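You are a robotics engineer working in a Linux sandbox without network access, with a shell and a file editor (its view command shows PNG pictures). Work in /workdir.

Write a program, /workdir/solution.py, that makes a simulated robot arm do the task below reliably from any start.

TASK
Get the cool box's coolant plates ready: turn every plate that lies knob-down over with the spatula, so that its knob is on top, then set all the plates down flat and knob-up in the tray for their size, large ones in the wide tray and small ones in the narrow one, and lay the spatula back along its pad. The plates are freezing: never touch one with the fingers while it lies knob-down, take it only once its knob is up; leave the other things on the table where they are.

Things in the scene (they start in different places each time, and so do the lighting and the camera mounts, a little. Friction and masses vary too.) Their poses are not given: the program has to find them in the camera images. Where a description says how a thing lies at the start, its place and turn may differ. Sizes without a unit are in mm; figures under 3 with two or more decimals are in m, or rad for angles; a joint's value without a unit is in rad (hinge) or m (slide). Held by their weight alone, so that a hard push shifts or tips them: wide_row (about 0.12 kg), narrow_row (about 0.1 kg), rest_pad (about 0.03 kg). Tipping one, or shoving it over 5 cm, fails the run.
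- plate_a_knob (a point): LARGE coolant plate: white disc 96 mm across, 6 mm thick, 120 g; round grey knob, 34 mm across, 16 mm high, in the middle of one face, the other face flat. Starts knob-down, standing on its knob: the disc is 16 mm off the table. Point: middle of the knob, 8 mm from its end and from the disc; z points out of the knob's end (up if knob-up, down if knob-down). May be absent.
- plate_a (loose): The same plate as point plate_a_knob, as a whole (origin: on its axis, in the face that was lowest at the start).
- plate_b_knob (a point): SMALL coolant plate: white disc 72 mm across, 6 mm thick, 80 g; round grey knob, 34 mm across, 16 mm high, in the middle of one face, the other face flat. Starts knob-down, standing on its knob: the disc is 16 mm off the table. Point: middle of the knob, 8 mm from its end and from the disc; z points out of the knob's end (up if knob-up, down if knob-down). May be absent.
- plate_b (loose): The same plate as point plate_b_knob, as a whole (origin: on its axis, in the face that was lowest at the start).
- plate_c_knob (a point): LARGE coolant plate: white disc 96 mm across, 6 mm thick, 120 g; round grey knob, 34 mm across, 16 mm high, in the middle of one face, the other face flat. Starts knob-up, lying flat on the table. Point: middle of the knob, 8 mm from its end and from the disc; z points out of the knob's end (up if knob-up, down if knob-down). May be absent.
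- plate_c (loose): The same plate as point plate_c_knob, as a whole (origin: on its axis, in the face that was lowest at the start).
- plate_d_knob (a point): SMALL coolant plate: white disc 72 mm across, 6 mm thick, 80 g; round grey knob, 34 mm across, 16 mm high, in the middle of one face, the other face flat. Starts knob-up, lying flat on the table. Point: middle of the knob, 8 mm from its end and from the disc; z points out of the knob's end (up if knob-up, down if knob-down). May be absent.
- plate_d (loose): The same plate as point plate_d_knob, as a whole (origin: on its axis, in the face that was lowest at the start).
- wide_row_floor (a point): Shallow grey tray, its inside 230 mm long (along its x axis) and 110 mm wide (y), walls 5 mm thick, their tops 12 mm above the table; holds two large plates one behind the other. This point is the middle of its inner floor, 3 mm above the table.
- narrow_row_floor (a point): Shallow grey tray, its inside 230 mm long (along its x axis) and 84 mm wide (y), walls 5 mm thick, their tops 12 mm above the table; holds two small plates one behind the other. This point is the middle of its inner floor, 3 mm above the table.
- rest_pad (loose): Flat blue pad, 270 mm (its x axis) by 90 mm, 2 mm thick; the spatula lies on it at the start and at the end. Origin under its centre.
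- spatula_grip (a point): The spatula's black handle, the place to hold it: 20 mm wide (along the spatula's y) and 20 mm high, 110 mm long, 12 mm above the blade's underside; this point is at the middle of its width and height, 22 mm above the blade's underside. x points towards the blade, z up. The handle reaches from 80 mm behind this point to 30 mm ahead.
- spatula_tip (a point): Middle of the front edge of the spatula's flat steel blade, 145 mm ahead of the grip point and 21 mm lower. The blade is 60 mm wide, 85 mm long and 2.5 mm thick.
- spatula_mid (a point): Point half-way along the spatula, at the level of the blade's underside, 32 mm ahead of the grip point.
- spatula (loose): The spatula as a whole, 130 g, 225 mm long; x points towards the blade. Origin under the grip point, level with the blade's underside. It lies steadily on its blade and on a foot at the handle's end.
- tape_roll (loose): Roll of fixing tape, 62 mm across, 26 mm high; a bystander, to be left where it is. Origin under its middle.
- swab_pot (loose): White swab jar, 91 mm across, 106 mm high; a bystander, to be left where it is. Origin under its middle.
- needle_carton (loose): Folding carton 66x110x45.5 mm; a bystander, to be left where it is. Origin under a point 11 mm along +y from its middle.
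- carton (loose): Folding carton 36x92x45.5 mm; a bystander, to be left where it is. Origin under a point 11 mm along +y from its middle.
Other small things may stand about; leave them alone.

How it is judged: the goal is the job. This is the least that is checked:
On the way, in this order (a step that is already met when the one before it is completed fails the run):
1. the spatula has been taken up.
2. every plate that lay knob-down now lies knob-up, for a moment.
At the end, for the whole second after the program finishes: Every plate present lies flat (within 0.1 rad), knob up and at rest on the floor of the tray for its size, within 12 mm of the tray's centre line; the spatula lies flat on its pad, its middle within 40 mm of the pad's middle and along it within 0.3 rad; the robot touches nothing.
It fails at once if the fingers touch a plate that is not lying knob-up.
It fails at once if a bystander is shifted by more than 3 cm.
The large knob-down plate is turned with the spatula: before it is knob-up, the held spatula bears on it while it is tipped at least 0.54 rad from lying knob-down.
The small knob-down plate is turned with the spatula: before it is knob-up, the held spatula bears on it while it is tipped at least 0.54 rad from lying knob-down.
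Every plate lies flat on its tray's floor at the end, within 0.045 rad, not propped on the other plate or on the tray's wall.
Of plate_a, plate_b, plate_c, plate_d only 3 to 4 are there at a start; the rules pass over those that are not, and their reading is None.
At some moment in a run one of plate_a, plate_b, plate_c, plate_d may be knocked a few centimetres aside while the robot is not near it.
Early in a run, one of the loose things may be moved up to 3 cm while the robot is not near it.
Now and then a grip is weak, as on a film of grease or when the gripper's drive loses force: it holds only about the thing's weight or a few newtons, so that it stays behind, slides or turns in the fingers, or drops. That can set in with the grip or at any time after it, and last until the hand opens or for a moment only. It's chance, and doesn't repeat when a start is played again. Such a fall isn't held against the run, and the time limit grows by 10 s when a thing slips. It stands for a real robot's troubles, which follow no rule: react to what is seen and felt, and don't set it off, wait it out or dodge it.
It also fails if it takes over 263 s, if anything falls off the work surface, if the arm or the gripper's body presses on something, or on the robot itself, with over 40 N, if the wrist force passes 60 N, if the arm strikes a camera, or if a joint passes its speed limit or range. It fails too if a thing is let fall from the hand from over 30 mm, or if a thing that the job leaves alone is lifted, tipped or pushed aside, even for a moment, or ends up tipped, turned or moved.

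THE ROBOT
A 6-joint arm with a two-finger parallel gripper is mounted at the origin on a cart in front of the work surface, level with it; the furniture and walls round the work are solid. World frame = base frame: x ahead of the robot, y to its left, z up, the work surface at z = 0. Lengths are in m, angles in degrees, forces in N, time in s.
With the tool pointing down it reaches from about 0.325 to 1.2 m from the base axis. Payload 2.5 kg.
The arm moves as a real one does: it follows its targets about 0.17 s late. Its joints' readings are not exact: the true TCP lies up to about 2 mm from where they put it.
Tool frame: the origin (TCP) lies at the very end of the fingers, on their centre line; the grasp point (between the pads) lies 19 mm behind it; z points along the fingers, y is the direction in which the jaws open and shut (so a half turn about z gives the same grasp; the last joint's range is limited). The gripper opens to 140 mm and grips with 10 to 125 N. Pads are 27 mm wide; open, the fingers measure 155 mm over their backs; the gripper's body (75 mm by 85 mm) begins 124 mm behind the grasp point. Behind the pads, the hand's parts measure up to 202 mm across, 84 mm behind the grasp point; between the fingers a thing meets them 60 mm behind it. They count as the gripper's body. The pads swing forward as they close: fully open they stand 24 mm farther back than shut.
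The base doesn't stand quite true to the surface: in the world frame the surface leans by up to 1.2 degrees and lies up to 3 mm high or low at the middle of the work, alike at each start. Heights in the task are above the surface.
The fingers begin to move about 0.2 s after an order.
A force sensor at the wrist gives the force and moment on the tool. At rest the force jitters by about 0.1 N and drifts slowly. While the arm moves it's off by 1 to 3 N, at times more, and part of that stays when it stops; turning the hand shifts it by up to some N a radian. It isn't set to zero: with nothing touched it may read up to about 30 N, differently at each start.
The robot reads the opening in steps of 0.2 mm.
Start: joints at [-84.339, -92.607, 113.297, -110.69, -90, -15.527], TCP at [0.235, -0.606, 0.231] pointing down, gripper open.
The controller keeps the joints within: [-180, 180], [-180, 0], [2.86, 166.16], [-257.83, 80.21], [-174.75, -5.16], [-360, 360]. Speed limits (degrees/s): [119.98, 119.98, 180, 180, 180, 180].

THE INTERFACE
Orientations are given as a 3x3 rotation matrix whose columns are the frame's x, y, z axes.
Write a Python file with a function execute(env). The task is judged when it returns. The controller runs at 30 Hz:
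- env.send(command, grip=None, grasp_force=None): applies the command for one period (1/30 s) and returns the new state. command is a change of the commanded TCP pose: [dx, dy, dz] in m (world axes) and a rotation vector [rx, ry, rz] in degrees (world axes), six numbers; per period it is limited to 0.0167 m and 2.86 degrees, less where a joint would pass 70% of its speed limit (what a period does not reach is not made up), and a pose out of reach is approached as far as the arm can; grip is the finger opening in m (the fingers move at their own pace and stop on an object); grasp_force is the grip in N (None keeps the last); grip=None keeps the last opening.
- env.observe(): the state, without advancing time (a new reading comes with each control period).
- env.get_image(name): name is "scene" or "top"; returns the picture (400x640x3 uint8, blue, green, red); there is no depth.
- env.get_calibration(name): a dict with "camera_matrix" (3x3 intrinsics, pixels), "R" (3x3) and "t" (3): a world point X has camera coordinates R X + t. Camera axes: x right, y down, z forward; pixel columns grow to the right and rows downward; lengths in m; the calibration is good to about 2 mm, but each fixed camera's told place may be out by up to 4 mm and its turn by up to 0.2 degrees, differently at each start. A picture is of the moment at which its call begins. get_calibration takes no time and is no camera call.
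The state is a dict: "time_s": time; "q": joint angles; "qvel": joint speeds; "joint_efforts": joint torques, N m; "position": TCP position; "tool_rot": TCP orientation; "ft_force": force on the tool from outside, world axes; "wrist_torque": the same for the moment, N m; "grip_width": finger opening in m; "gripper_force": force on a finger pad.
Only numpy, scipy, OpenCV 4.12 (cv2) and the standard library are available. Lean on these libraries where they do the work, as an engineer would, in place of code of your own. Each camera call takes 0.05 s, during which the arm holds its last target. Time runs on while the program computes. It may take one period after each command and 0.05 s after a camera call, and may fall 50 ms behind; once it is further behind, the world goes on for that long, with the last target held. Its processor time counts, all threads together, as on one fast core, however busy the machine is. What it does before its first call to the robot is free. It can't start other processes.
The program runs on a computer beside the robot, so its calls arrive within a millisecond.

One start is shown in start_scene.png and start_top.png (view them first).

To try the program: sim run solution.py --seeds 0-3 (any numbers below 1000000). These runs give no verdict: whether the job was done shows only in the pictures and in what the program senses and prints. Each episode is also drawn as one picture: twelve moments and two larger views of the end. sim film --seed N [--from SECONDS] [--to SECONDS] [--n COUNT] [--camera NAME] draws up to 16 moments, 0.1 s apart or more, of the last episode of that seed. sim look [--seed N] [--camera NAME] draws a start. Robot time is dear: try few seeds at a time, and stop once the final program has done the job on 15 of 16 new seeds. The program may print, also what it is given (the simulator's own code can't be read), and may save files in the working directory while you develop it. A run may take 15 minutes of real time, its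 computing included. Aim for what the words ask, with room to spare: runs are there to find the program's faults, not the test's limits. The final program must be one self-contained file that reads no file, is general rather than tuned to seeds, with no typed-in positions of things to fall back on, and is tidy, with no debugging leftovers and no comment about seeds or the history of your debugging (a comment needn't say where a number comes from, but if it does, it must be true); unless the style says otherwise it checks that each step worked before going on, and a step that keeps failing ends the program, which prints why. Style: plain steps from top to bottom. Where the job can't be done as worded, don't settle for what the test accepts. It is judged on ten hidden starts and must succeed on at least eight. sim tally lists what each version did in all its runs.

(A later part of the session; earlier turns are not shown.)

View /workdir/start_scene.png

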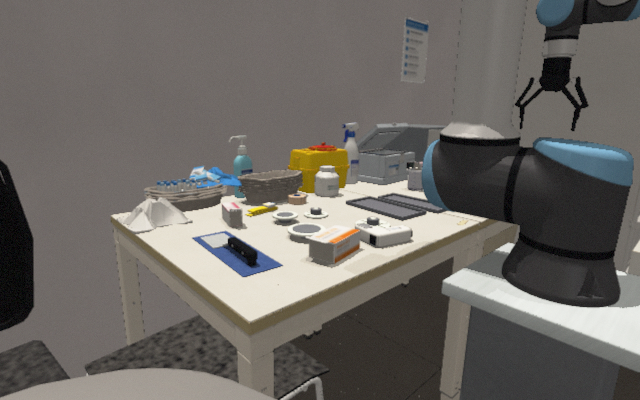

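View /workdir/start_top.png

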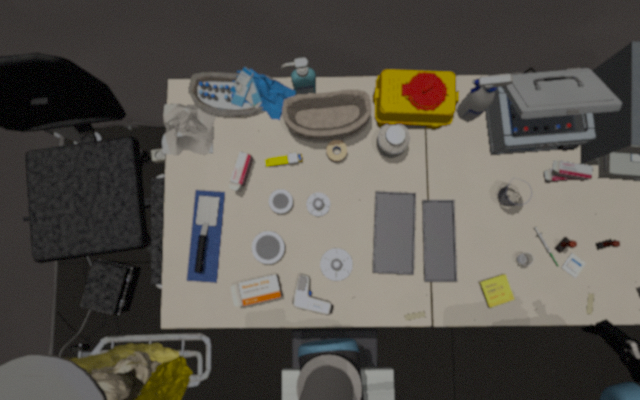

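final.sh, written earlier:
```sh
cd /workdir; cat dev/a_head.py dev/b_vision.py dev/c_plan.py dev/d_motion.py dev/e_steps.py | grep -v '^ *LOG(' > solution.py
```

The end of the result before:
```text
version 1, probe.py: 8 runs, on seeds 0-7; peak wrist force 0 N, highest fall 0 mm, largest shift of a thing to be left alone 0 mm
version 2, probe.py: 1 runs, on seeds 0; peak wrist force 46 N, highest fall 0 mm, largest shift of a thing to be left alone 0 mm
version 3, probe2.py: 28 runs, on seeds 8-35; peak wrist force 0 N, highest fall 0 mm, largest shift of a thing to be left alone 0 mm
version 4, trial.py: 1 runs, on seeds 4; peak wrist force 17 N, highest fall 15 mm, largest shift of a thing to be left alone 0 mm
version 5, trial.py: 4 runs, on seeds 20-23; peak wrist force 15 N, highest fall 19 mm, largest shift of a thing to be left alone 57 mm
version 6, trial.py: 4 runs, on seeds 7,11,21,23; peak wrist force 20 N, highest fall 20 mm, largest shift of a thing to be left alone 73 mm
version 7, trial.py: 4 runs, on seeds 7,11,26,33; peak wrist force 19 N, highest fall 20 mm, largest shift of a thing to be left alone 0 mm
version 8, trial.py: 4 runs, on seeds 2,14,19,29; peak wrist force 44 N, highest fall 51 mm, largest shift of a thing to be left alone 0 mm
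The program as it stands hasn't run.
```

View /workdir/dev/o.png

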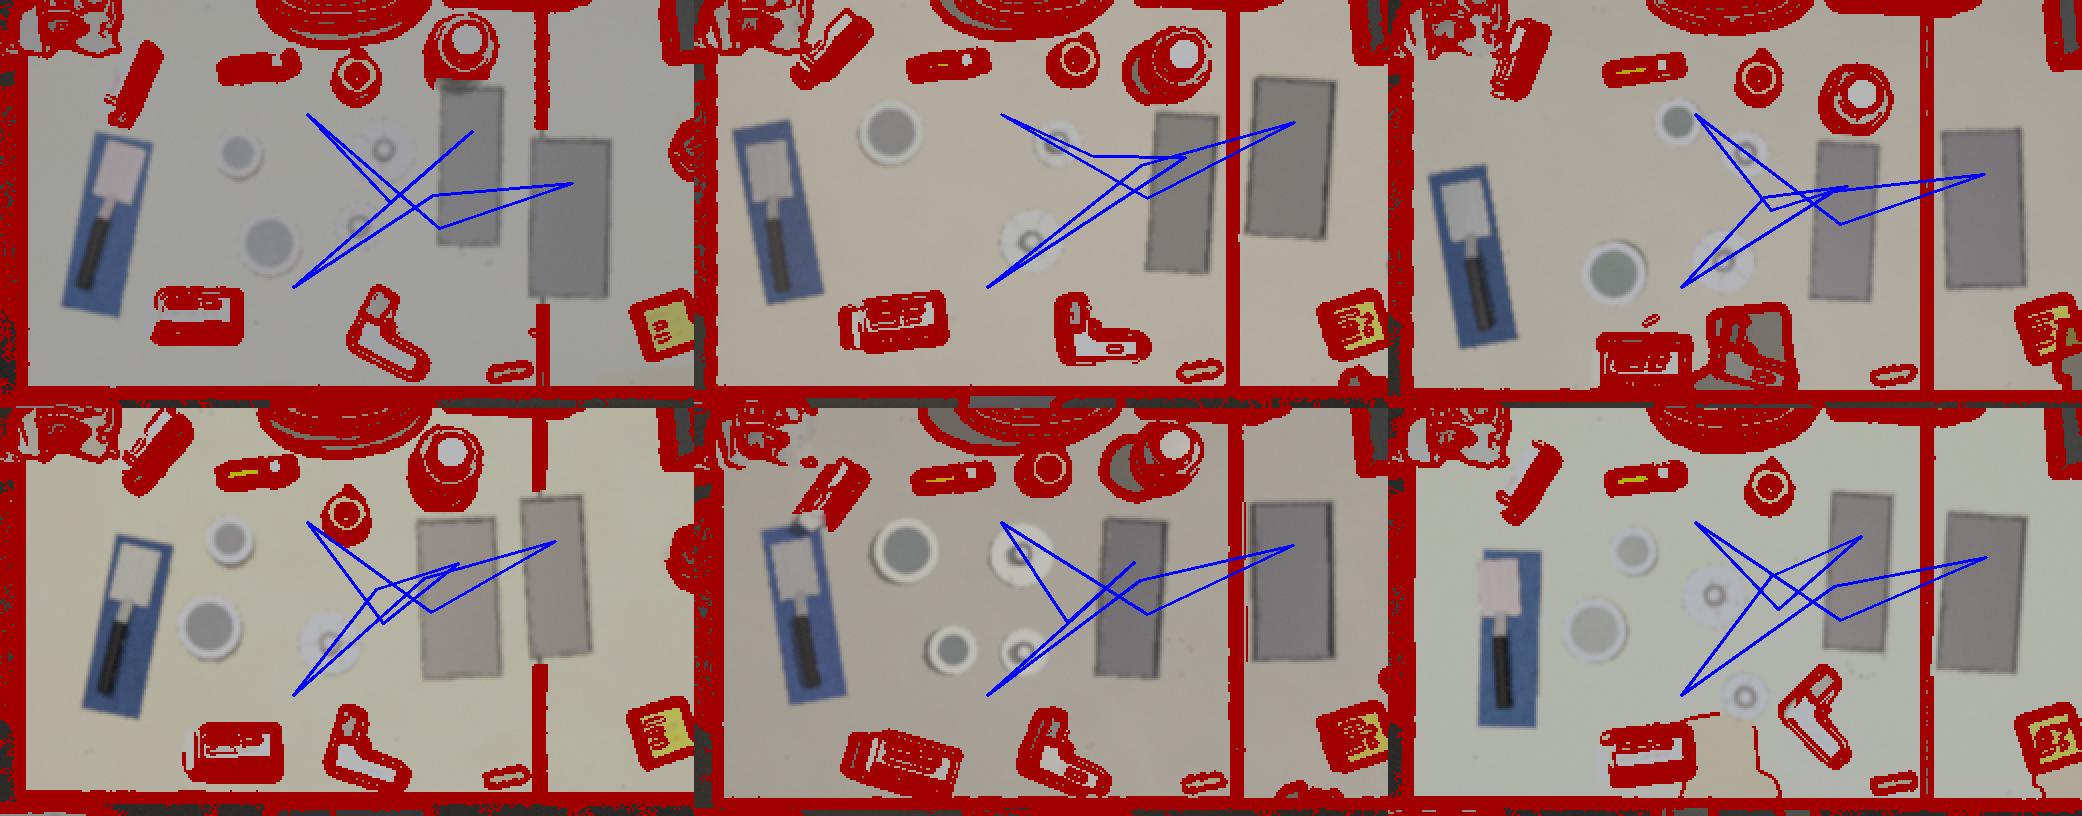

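```bash
cd /workdir; cat > dev/r1.py <<'E'
exec(open('dev/r.py').read())
V=views(2304322565)
cv2.imwrite('dev/o.png',np.hstack([plan(V[i][1]) for i in(0,-2,-1)]))
E
python3 dev/r1.py
sed 's/^            return_spatula(arm, scene, spatula)\n            stow/XX/' trial.py | python3 -c "
import sys;s=sys.stdin.read()
a='            turn_plates(arm, scene, spatula)\n'
open('flip_only.py','w').write(s.replace(a,a+'            return\n'))"
sim run flip_only.py --seeds 29 | grep -v id; sim run trial.py --seeds 6,21,9 > dev/out.txt;  grep -v -e ' place 0.000' -e error -e 'trays \[' dev/out.txt; sim tally | tail -3
```

View /workdir/dev/o.png

```text
seed 29: ran (39.99 s, 2.56 s of it while the program computed)
  peaks (forces smoothed over 0.04 s; joint_speed as a share of its limit): {'wrist_N': 12.09, 'joint_speed': 0.58}
  printed:
    4.1 look L(635,19) S(451,-22) l(488,175)
    7.2 look L(635,19) S(451,-22) l(488,175)
    7.2 lane 29 [0.4884 0.1747] -75.0 0.0 [0.5184 0.0628]
    7.9 spatula [0.4765 0.3589 0.2651]
    17.3 look L(635,19) S(451,-22) l(488,175)
    17.3 lane 27 [0.4884 0.1747] -75.0 0.01 [0.5184 0.0628]
    24.3 touch 0.000335772116080775
    37.7 look S(451,-22) L(519,61) L(632,-5)
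    38.7 look S(451,-22) L(519,61) L(632,-5)
seed 29 drawn, picture: /workdir/pics/film_55_29.png
1 run
seed 6: ran (161.14 s, 10.76 s of it while the program computed)
  peaks (forces smoothed over 0.04 s; joint_speed as a share of its limit): {'wrist_N': 19.73, 'joint_speed': 0.58}
  printed:
    id 6198595876
    4.0 look L(635,-36) S(521,1) l(495,135) s(630,181)
    7.2 look L(635,-36) S(521,1) l(495,135) s(630,181)
    7.3 lane 20 [0.63   0.1811] -80.0 0.0 [0.6463 0.0887]
    8.0 spatula [ 0.5047  0.3897 -0.2709]
    17.6 look L(635,-36) S(521,1) l(495,135) s(630,181)
    17.7 lane 20 [0.63   0.1811] -80.0 0.0 [0.6463 0.0887]
    24.9 touch -0.0002806620382146269
    36.9 look L(635,-36) S(643,87) S(521,1) l(506,180)
    37.9 look S(643,87) L(635,-36) S(521,1) l(505,180)
    37.9 lane 23 [0.5054 0.18  ] -115.0 0.0 [0.4564 0.075 ]
    45.8 touch -0.00028546682065333506
    60.0 look L(456,73) L(635,-36) S(643,87) S(521,1)
    61.0 look L(457,73) L(635,-36) S(643,87) S(521,1)
    67.7 lay 0.012512589429471381
    70.6 look L(456,72) S(643,87) L(635,-36) S(521,1)
    71.3 onpad 0.0004172428377617176 0.001605684162251452 0.011961454854437115
    74.4 look L(456,73) L(635,-36) S(643,87) S(521,1)
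    75.3 via [0. 0.]
    92.2 look L(481,-317) L(456,72) S(643,87) S(521,1)
    93.0 via [0. 0.]
    109.1 look L(481,-317) L(456,73) S(643,87) S(557,-165)
    110.0 via [-0.03  0.  ]
    Carrying a small plate: it slipped out of the fingers.
    121.0 look L(481,-317) L(456,73) S(642,87) S(557,-165)
    121.9 via [-0.03  0.  ]
    139.3 look L(481,-317) L(456,72) S(557,-165) S(659,-168)
    140.2 via [0.06 0.  ]
    157.9 look L(481,-317) L(589,-317) S(557,-165) S(659,-168)
    159.4 onpad 0.0003646843184981893 0.0016978598403797676 0.011556914673530372
    Done: 4 plates in their trays, the spatula on its pad.
seed 21: ran (112.27 s, 8.49 s of it while the program computed)
  peaks (forces smoothed over 0.04 s; joint_speed as a share of its limit): {'wrist_N': 14.47, 'joint_speed': 0.58}
  printed:
    id 5753045487
    4.1 look S(646,-6) L(498,34) l(661,242)
    7.2 look S(646,-6) L(498,34) l(661,242)
    7.2 lane 20 [0.6606 0.2415] -85.0 0.0 [0.6707 0.1261]
    7.9 spatula [0.5026 0.4141 0.147 ]
    17.5 look S(646,-6) L(498,34) l(661,242)
    17.5 lane 20 [0.6606 0.2416] -85.0 0.0 [0.6707 0.1262]
    25.0 touch -0.001487317322002378
    38.6 look L(670,133) S(646,-6) L(498,34)
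    39.6 look S(646,-6) L(498,34) L(701,120)
    46.4 lay 0.012435694215160302
    49.4 look S(646,-6) L(702,119) L(498,34)
    50.1 onpad 9.492172126032002e-05 0.0054361199506349 -0.0019309297409919601
    53.2 look S(646,-6) L(702,119) L(498,34)
    54.0 via [0. 0.]
    70.6 look S(519,-191) L(702,119) L(498,34)
    71.5 via [0. 0.]
    88.9 look S(519,-191) L(570,-353) L(702,119)
    89.8 via [-0.09  0.  ]
    105.3 place 8.593452429881202e-05
    108.9 look L(679,-361) S(519,-191) L(570,-353)
    110.5 onpad 0.00024994935934306346 0.005382457396731745 -0.0002337391808016065
    Done: 3 plates in their trays, the spatula on its pad.
seed 9: ran (134.45 s, 8.97 s of it while the program computed)
  peaks (forces smoothed over 0.04 s; joint_speed as a share of its limit): {'wrist_N': 19.17, 'joint_speed': 0.58}
  printed:
    id 6050827750
    4.1 look L(507,44) l(532,224) s(662,194)
    7.2 look L(507,44) l(532,224) s(662,194)
    7.2 lane 14 [0.5318 0.2241] -130.0 0.0 [0.4574 0.1353]
    7.9 spatula [ 0.5114  0.361  -0.2229]
    17.7 look L(507,44) l(532,224) s(662,194)
    17.7 lane 14 [0.5318 0.2241] -130.0 0.0 [0.4574 0.1353]
    25.9 touch -0.00022245354712722293
    40.5 look L(459,146) L(488,56) s(662,194)
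    41.4 look L(459,147) L(488,56) s(662,194)
    41.5 lane 14 [0.6619 0.1939] -100.0 -0.01 [0.6456 0.1015]
    49.3 touch -0.0020623435144362656
    61.7 look S(641,112) L(459,147) L(488,55)
    62.7 look S(641,112) L(459,147) L(488,55)
    69.4 lay 0.01247041587107612
    72.5 look S(641,112) L(459,147) L(488,55)
    73.2 onpad 0.00015384014174050706 0.0014997207505814305 0.003694134552183481
    76.2 look S(641,112) L(459,147) L(488,56)
    77.1 via [0.03 0.  ]
    93.5 look L(525,-152) S(642,112) L(459,146)
    94.4 via [-0.12  0.  ]
    112.7 look S(554,-299) L(525,-152) L(459,147)
    113.5 via [0. 0.]
    131.1 look S(554,-299) L(525,-152) L(631,-147)
    132.7 onpad 3.4094003866504206e-05 0.0019625279331196223 0.00693859361906668
    Done: 3 plates in their trays, the spatula on its pad.
seed 6 drawn, picture: /workdir/pics/film_58_6.png
seed 9 drawn, picture: /workdir/pics/film_58_9.png
seed 21 drawn, picture: /workdir/pics/film_58_21.png
3 run
version 9, flip_only.py: 1 runs, on seeds 29; peak wrist force 12 N, highest fall 18 mm, largest shift of a thing to be left alone 0 mm
version 10, trial.py: 3 runs, on seeds 6,9,21; peak wrist force 20 N, highest fall 17 mm, largest shift of a thing to be left alone 0 mm
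The program as it stands hasn't run.
```

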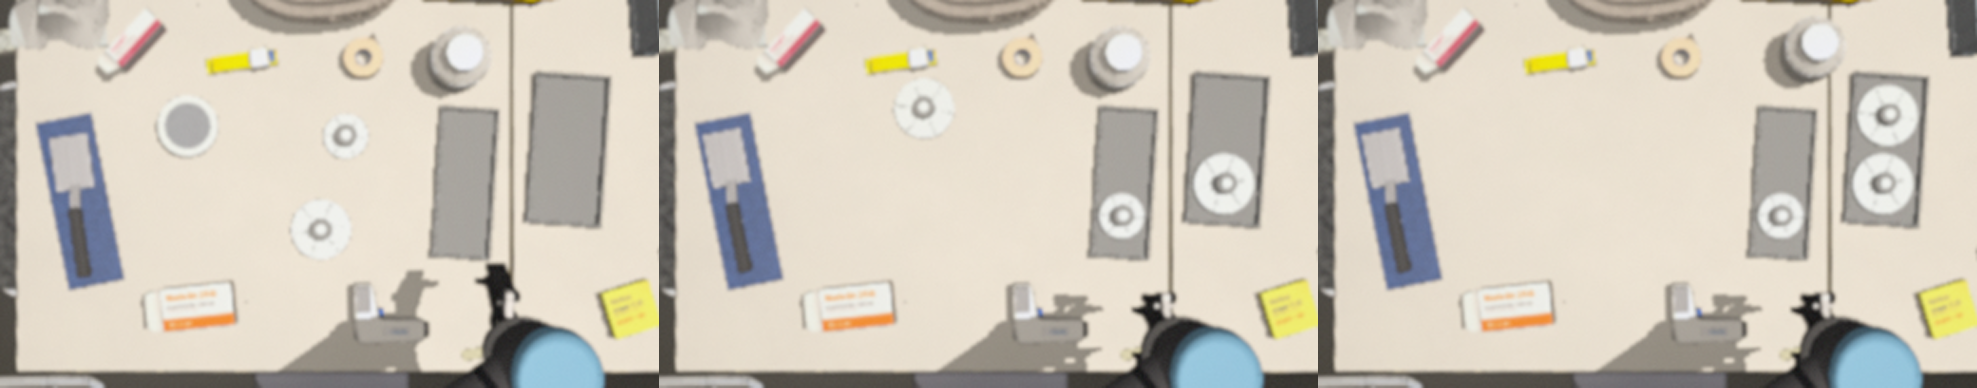

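```bash
cd /workdir; sh dev/final.sh; grep -n -i -e LOG\( -e DBG -e seed solution.py; python3 -c "import solution"; awk 'length>101' solution.py; sim run solution.py --seeds 1000-1007; sim tally | tail -2
```

```text
116:        self.image = np.log(np.dstack([picture, picture.max(axis=2)]) + 8).astype(np.float32)
seed 1000: ran (134.49 s, 8.88 s of it while the program computed)
  peaks (forces smoothed over 0.04 s; joint_speed as a share of its limit): {'wrist_N': 17.52, 'joint_speed': 0.58}
  printed:
    Done: 3 plates in their trays, the spatula on its pad.
seed 1001: ran (109.21 s, 8.62 s of it while the program computed)
  peaks (forces smoothed over 0.04 s; joint_speed as a share of its limit): {'wrist_N': 22.17, 'joint_speed': 0.58}
  printed:
    Done: 3 plates in their trays, the spatula on its pad.
seed 1002: ran (132.34 s, 8.93 s of it while the program computed)
  peaks (forces smoothed over 0.04 s; joint_speed as a share of its limit): {'wrist_N': 17.93, 'joint_speed': 0.58}
  printed:
    Done: 3 plates in their trays, the spatula on its pad.
seed 1003: ran (113.62 s, 8.57 s of it while the program computed)
  peaks (forces smoothed over 0.04 s; joint_speed as a share of its limit): {'wrist_N': 15.48, 'joint_speed': 0.58}
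  printed:
    Done: 3 plates in their trays, the spatula on its pad.
seed 1004: ran (192.14 s, 13.79 s of it while the program computed)
  peaks (forces smoothed over 0.04 s; joint_speed as a share of its limit): {'wrist_N': 17.15, 'joint_speed': 0.58}
  printed:
    No safe room to turn a plate: the knob-up ones go to their trays first.
    Done: 4 plates in their trays, the spatula on its pad.
seed 1005: ran (164.96 s, 11.14 s of it while the program computed)
  peaks (forces smoothed over 0.04 s; joint_speed as a share of its limit): {'wrist_N': 20.55, 'joint_speed': 0.58}
  printed:
    Carrying a small plate: it slipped out of the fingers.
    Done: 4 plates in their trays, the spatula on its pad.
seed 1006: ran (147.47 s, 9.83 s of it while the program computed)
  peaks (forces smoothed over 0.04 s; joint_speed as a share of its limit): {'wrist_N': 18.72, 'joint_speed': 0.58}
  printed:
    Done: 4 plates in their trays, the spatula on its pad.
seed 1007: ran (199.22 s, 12.06 s of it while the program computed)
  peaks (forces smoothed over 0.04 s; joint_speed as a share of its limit): {'wrist_N': 17.74, 'joint_speed': 0.58}
  printed:
    Using the spatula: the plate did not go over.
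    Done: 4 plates in their trays, the spatula on its pad.
seed 1000 drawn, picture: /workdir/pics/film_66_1000.png
seed 1001 drawn, picture: /workdir/pics/film_66_1001.png
seed 1002 drawn, picture: /workdir/pics/film_66_1002.png
seed 1003 drawn, picture: /workdir/pics/film_66_1003.png
seed 1004 drawn, picture: /workdir/pics/film_66_1004.png
seed 1005 drawn, picture: /workdir/pics/film_66_1005.png
seed 1006 drawn, picture: /workdir/pics/film_66_1006.png
seed 1007 drawn, picture: /workdir/pics/film_66_1007.png
8 run
version 10, trial.py: 3 runs, on seeds 6,9,21; peak wrist force 20 N, highest fall 17 mm, largest shift of a thing to be left alone 0 mm
version 11, solution.py as it stands: 8 runs, on seeds 1000-1007; peak wrist force 22 N, highest fall 19 mm, largest shift of a thing to be left alone 0 mm
```

View /workdir/pics/film_66_1007.png

```bash
cd /workdir; cat > dev/ends.py <<'E'
import cv2,numpy as np,sys,glob
T=[]
for s in sys.argv[1:]:
    im=cv2.imread(sorted(glob.glob(f'pics/film_*_{s}.png'))[-1])[820:1060,110:520]
    im=cv2.resize(im,None,fx=2.2,fy=2.2,interpolation=cv2.INTER_CUBIC); cv2.putText(im,s,(5,25),0,.9,(0,0,255),2); T.append(im)
cv2.imwrite('dev/o.png',np.vstack([np.hstack(T[i:i+2]) for i in range(0,len(T),2)]))
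E
python3 dev/ends.py $(seq 1000 1007)
```

View /workdir/dev/o.png

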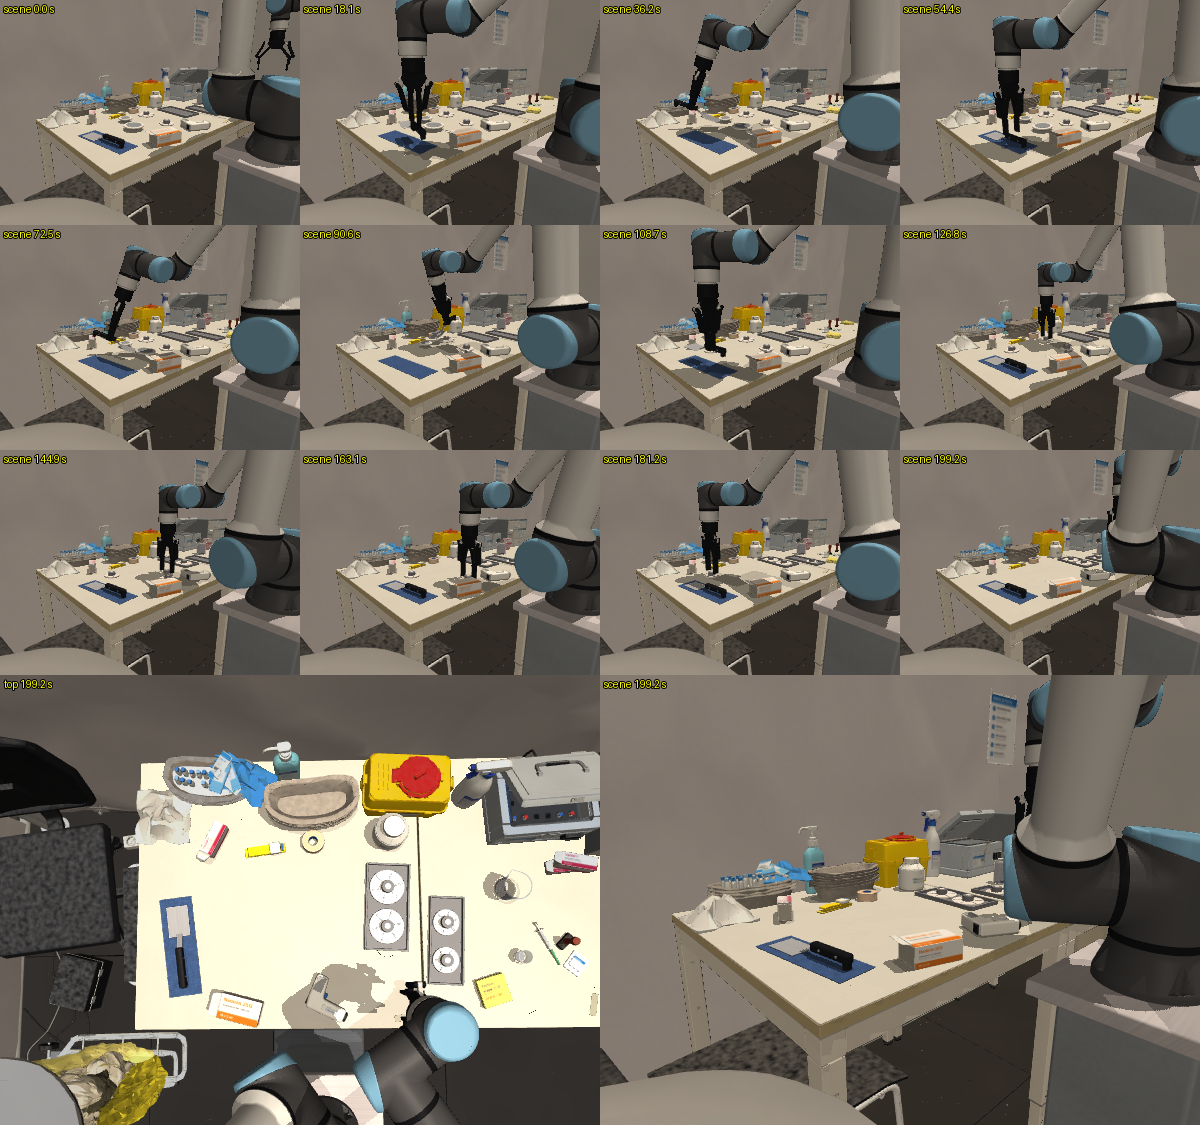

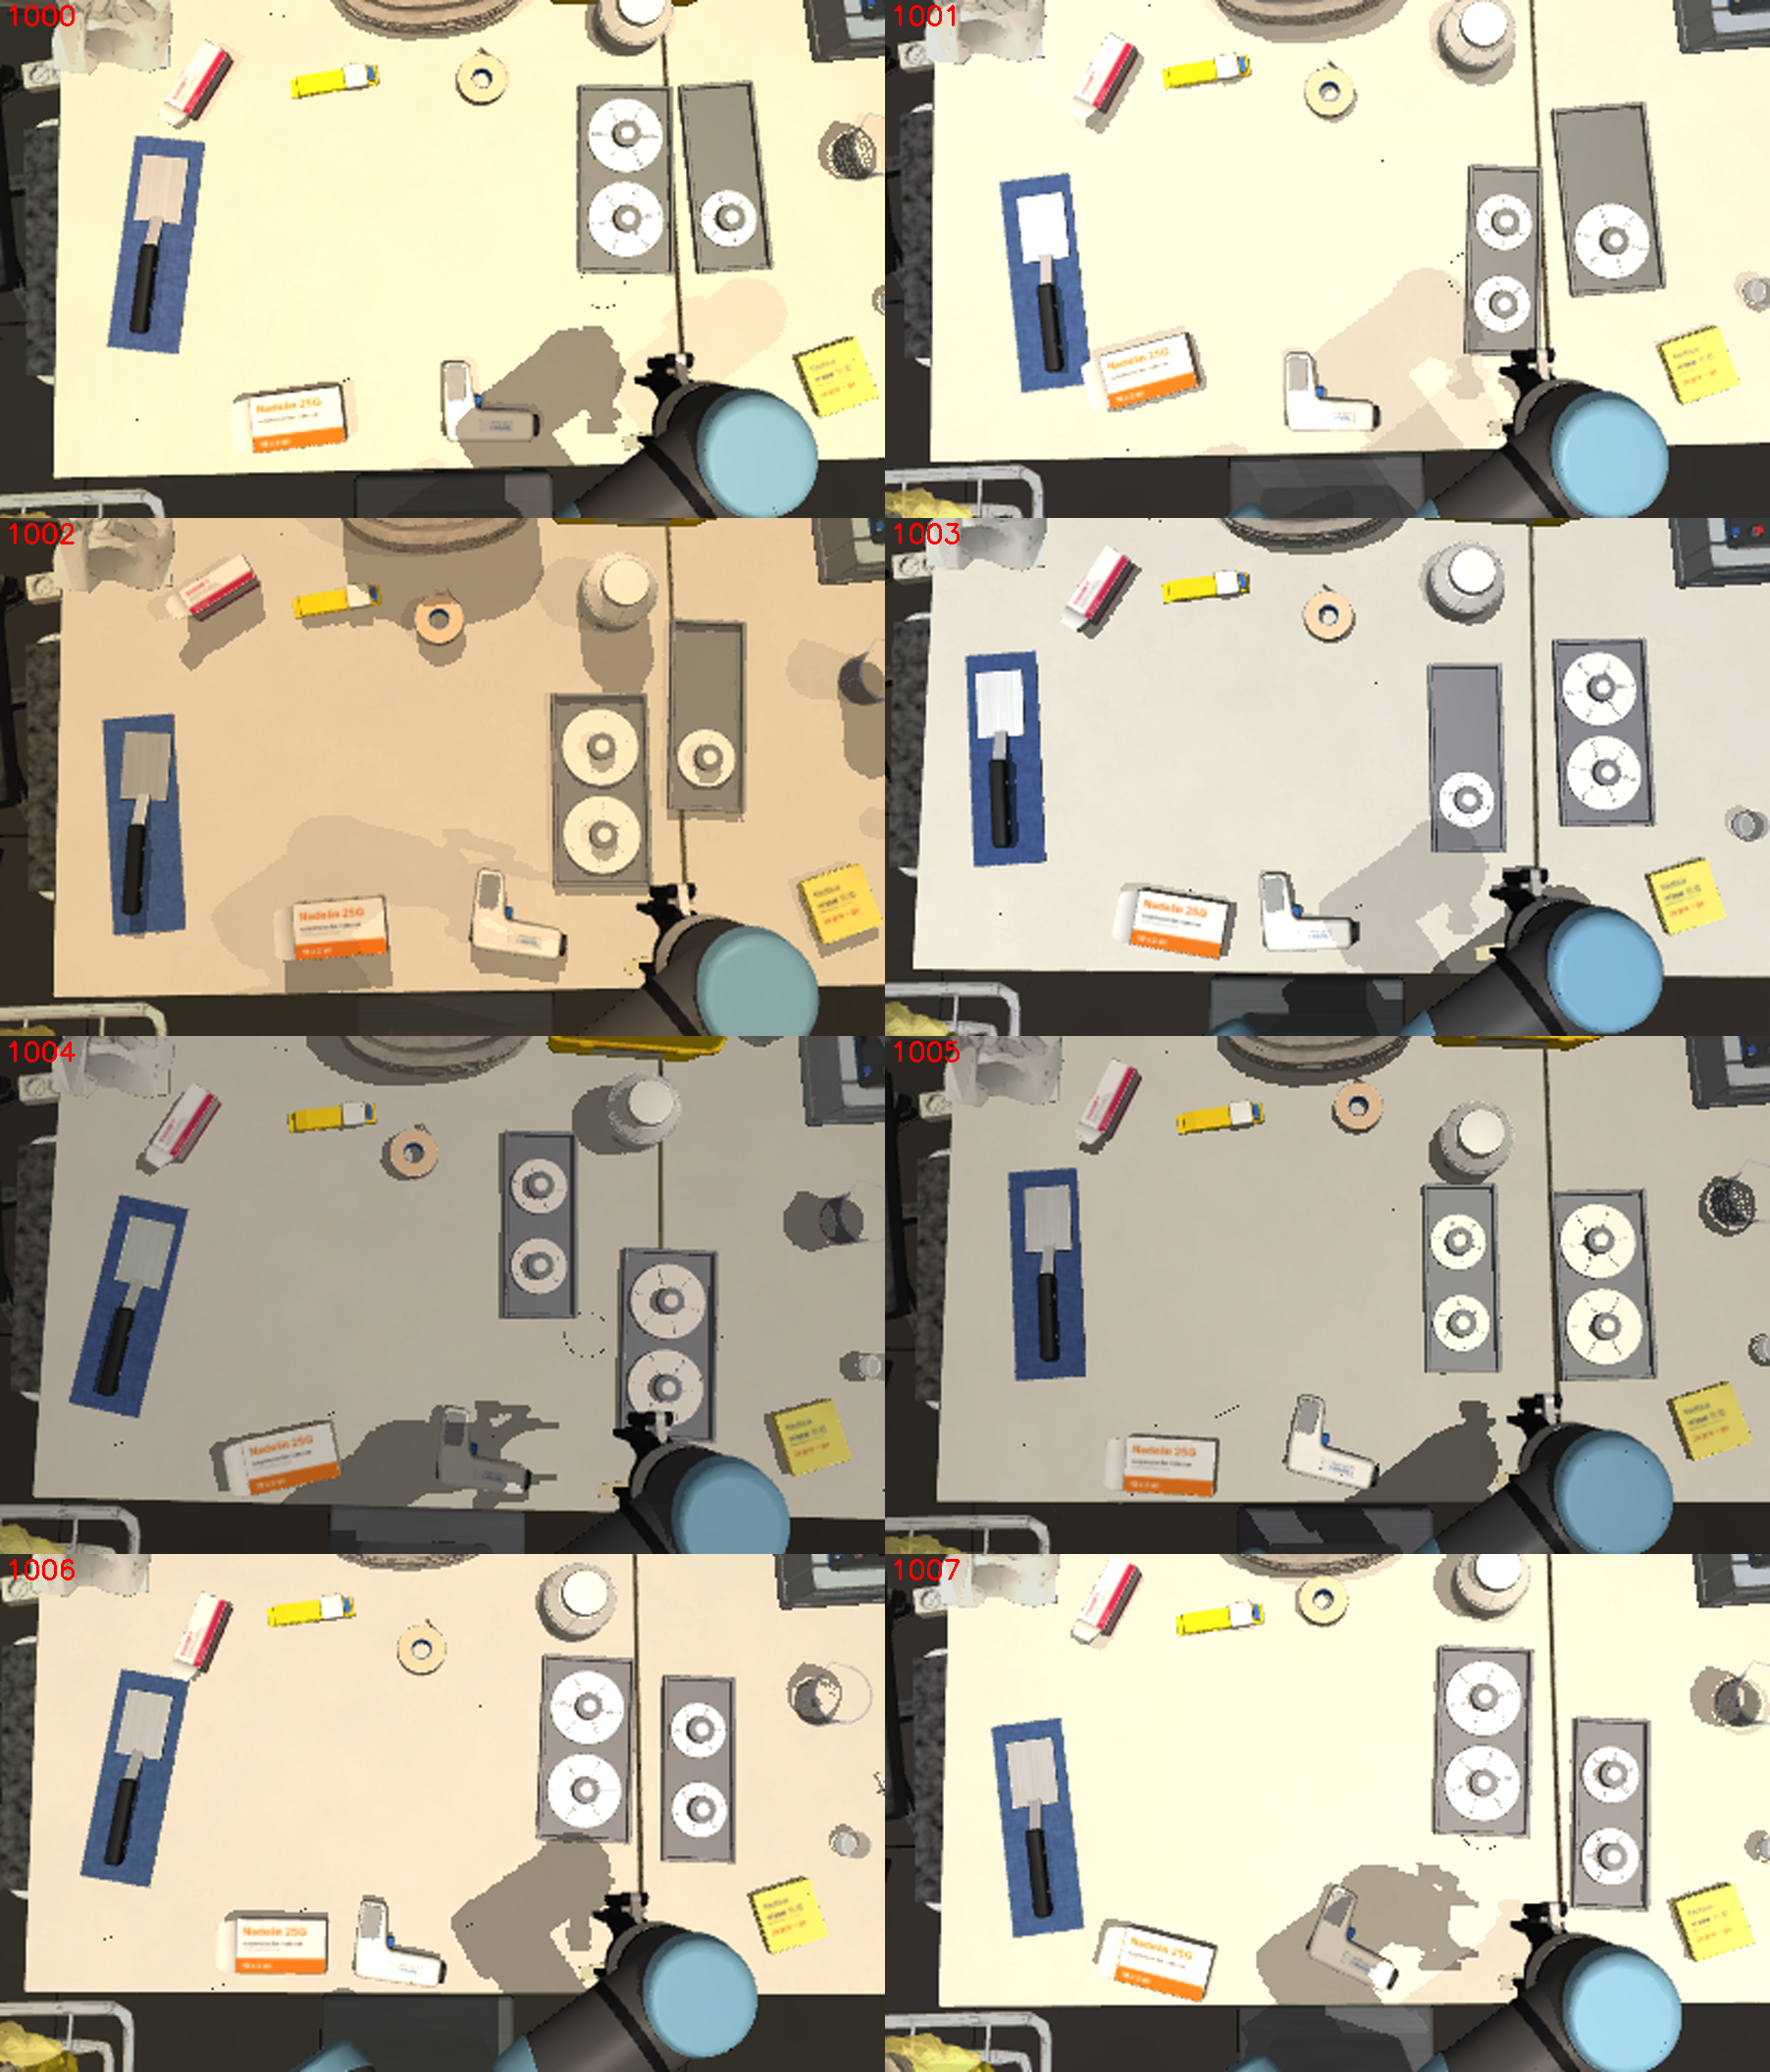

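```bash
cd /workdir; sim film --seed 1007 --from 16 --to 37 --n 16; sim run solution.py --seeds 1008-1015; sim tally | tail -1; python3 dev/ends.py $(seq 1008 1015)
```

```text
picture: /workdir/pics/part_6_1007.png
seed 1008: ran (111.21 s, 8.53 s of it while the program computed)
  peaks (forces smoothed over 0.04 s; joint_speed as a share of its limit): {'wrist_N': 20.12, 'joint_speed': 0.58}
  printed:
    Done: 3 plates in their trays, the spatula on its pad.
seed 1009: ran (176.09 s, 12.03 s of it while the program computed)
  peaks (forces smoothed over 0.04 s; joint_speed as a share of its limit): {'wrist_N': 17.46, 'joint_speed': 0.58}
  printed:
    Using the spatula: it slipped out of the fingers.
    Done: 4 plates in their trays, the spatula on its pad.
seed 1010: ran (112.79 s, 8.54 s of it while the program computed)
  peaks (forces smoothed over 0.04 s; joint_speed as a share of its limit): {'wrist_N': 17.72, 'joint_speed': 0.58}
  printed:
    Done: 3 plates in their trays, the spatula on its pad.
seed 1011: ran (152.41 s, 9.78 s of it while the program computed)
  peaks (forces smoothed over 0.04 s; joint_speed as a share of its limit): {'wrist_N': 20.49, 'joint_speed': 0.58}
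  printed:
    Done: 4 plates in their trays, the spatula on its pad.
seed 1012: ran (111.66 s, 8.41 s of it while the program computed)
  peaks (forces smoothed over 0.04 s; joint_speed as a share of its limit): {'wrist_N': 16.4, 'joint_speed': 0.58}
  printed:
    Done: 3 plates in their trays, the spatula on its pad.
seed 1013: ran (183.46 s, 13.81 s of it while the program computed)
  peaks (forces smoothed over 0.04 s; joint_speed as a share of its limit): {'wrist_N': 18.54, 'joint_speed': 0.58}
  printed:
    No safe room to turn a plate: the knob-up ones go to their trays first.
    Using the spatula: it slipped out of the fingers.
    Done: 4 plates in their trays, the spatula on its pad.
seed 1014: ran (162.58 s, 13.18 s of it while the program computed)
  peaks (forces smoothed over 0.04 s; joint_speed as a share of its limit): {'wrist_N': 16.81, 'joint_speed': 0.58}
  printed:
    No safe room to turn a plate: the knob-up ones go to their trays first.
    Done: 3 plates in their trays, the spatula on its pad.
seed 1015: ran (179.72 s, 12.35 s of it while the program computed)
  peaks (forces smoothed over 0.04 s; joint_speed as a share of its limit): {'wrist_N': 18.19, 'joint_speed': 0.58}
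  printed:
    Carrying a large plate: it slipped out of the fingers.
    Done: 4 plates in their trays, the spatula on its pad.
seed 1008 drawn, picture: /workdir/pics/film_74_1008.png
seed 1009 drawn, picture: /workdir/pics/film_74_1009.png
seed 1010 drawn, picture: /workdir/pics/film_74_1010.png
seed 1011 drawn, picture: /workdir/pics/film_74_1011.png
seed 1012 drawn, picture: /workdir/pics/film_74_1012.png
seed 1013 drawn, picture: /workdir/pics/film_74_1013.png
seed 1014 drawn, picture: /workdir/pics/film_74_1014.png
seed 1015 drawn, picture: /workdir/pics/film_74_1015.png
8 run
version 11, solution.py as it stands: 16 runs, on seeds 1000-1015; peak wrist force 22 N, highest fall 19 mm, largest shift of a thing to be left alone 0 mm
```

View /workdir/dev/o.png

View /workdir/pics/part_6_1007.png

```bash
cd /workdir && sim tally | tail -40; wc -l solution.py
```

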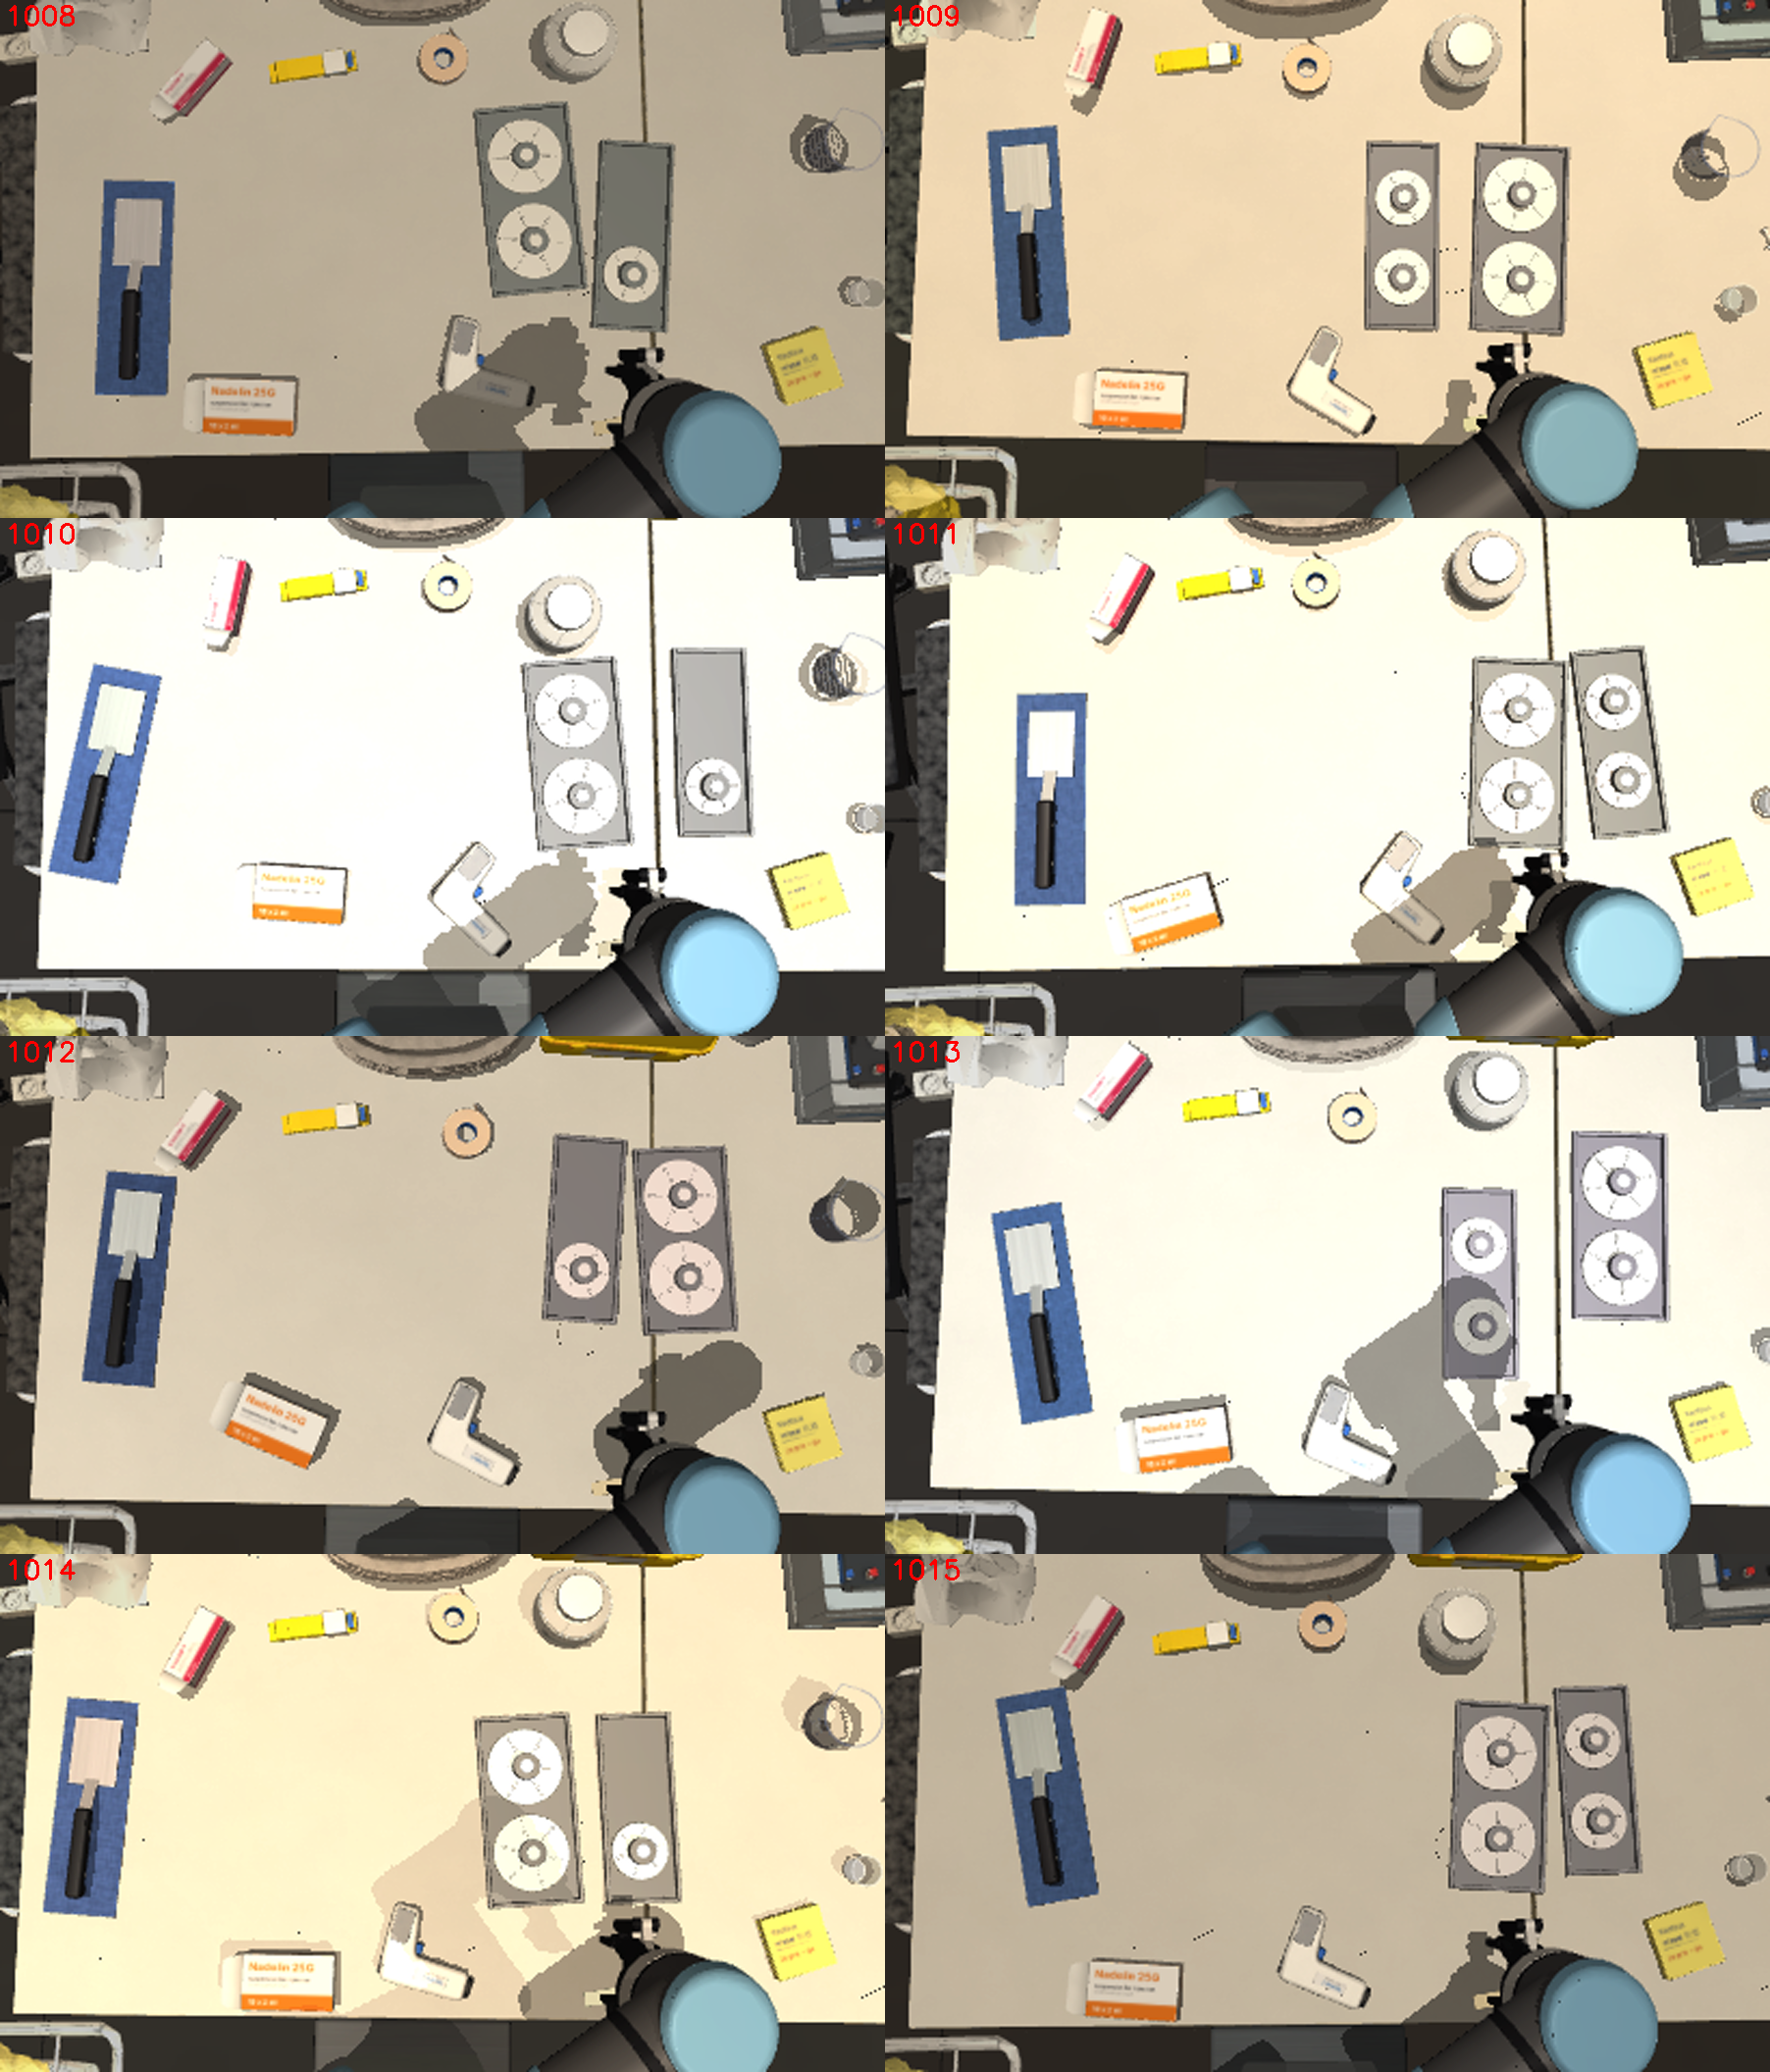

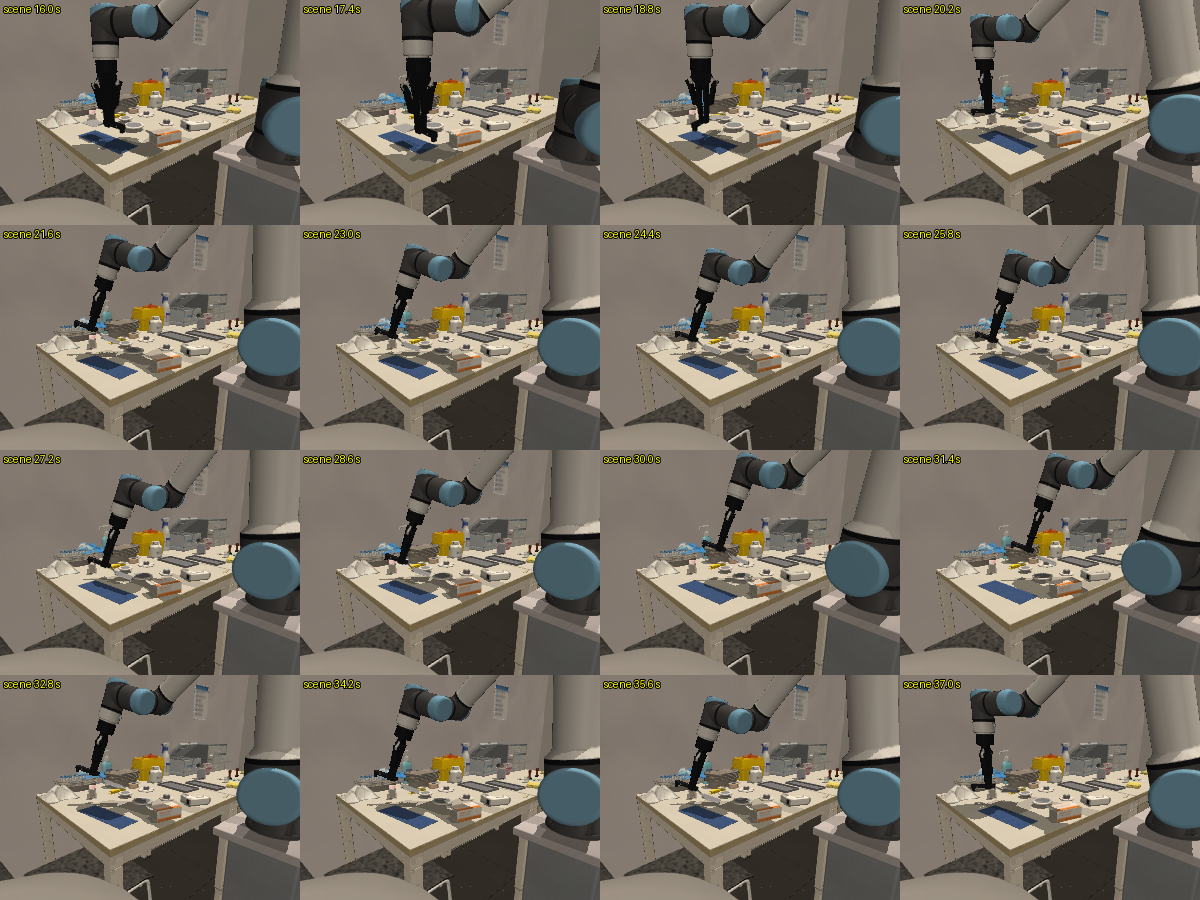

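```text
version 1, probe.py: 8 runs, on seeds 0-7; peak wrist force 0 N, highest fall 0 mm, largest shift of a thing to be left alone 0 mm
version 2, probe.py: 1 runs, on seeds 0; peak wrist force 46 N, highest fall 0 mm, largest shift of a thing to be left alone 0 mm
version 3, probe2.py: 28 runs, on seeds 8-35; peak wrist force 0 N, highest fall 0 mm, largest shift of a thing to be left alone 0 mm
version 4, trial.py: 1 runs, on seeds 4; peak wrist force 17 N, highest fall 15 mm, largest shift of a thing to be left alone 0 mm
version 5, trial.py: 4 runs, on seeds 20-23; peak wrist force 15 N, highest fall 19 mm, largest shift of a thing to be left alone 57 mm
version 6, trial.py: 4 runs, on seeds 7,11,21,23; peak wrist force 20 N, highest fall 20 mm, largest shift of a thing to be left alone 73 mm
version 7, trial.py: 4 runs, on seeds 7,11,26,33; peak wrist force 19 N, highest fall 20 mm, largest shift of a thing to be left alone 0 mm
version 8, trial.py: 4 runs, on seeds 2,14,19,29; peak wrist force 44 N, highest fall 51 mm, largest shift of a thing to be left alone 0 mm
version 9, flip_only.py: 1 runs, on seeds 29; peak wrist force 12 N, highest fall 18 mm, largest shift of a thing to be left alone 0 mm
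version 10, trial.py: 3 runs, on seeds 6,9,21; peak wrist force 20 N, highest fall 17 mm, largest shift of a thing to be left alone 0 mm
version 11, solution.py as it stands: 16 runs, on seeds 1000-1015; peak wrist force 22 N, highest fall 19 mm, largest shift of a thing to be left alone 0 mm
935 solution.py
```

```bash
cd /workdir && sim film --seed 1007 --from 22 --to 34 --n 12 --camera top
```

```text
picture: /workdir/pics/part_7_1007.png
```

View /workdir/pics/part_7_1007.png

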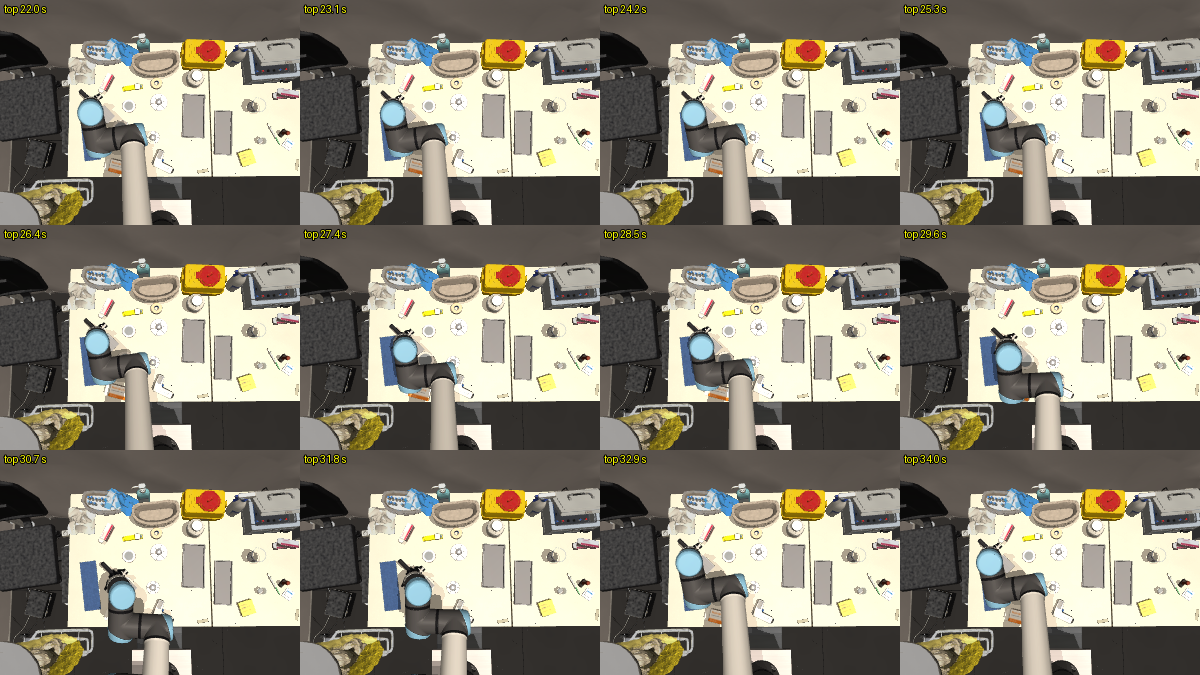

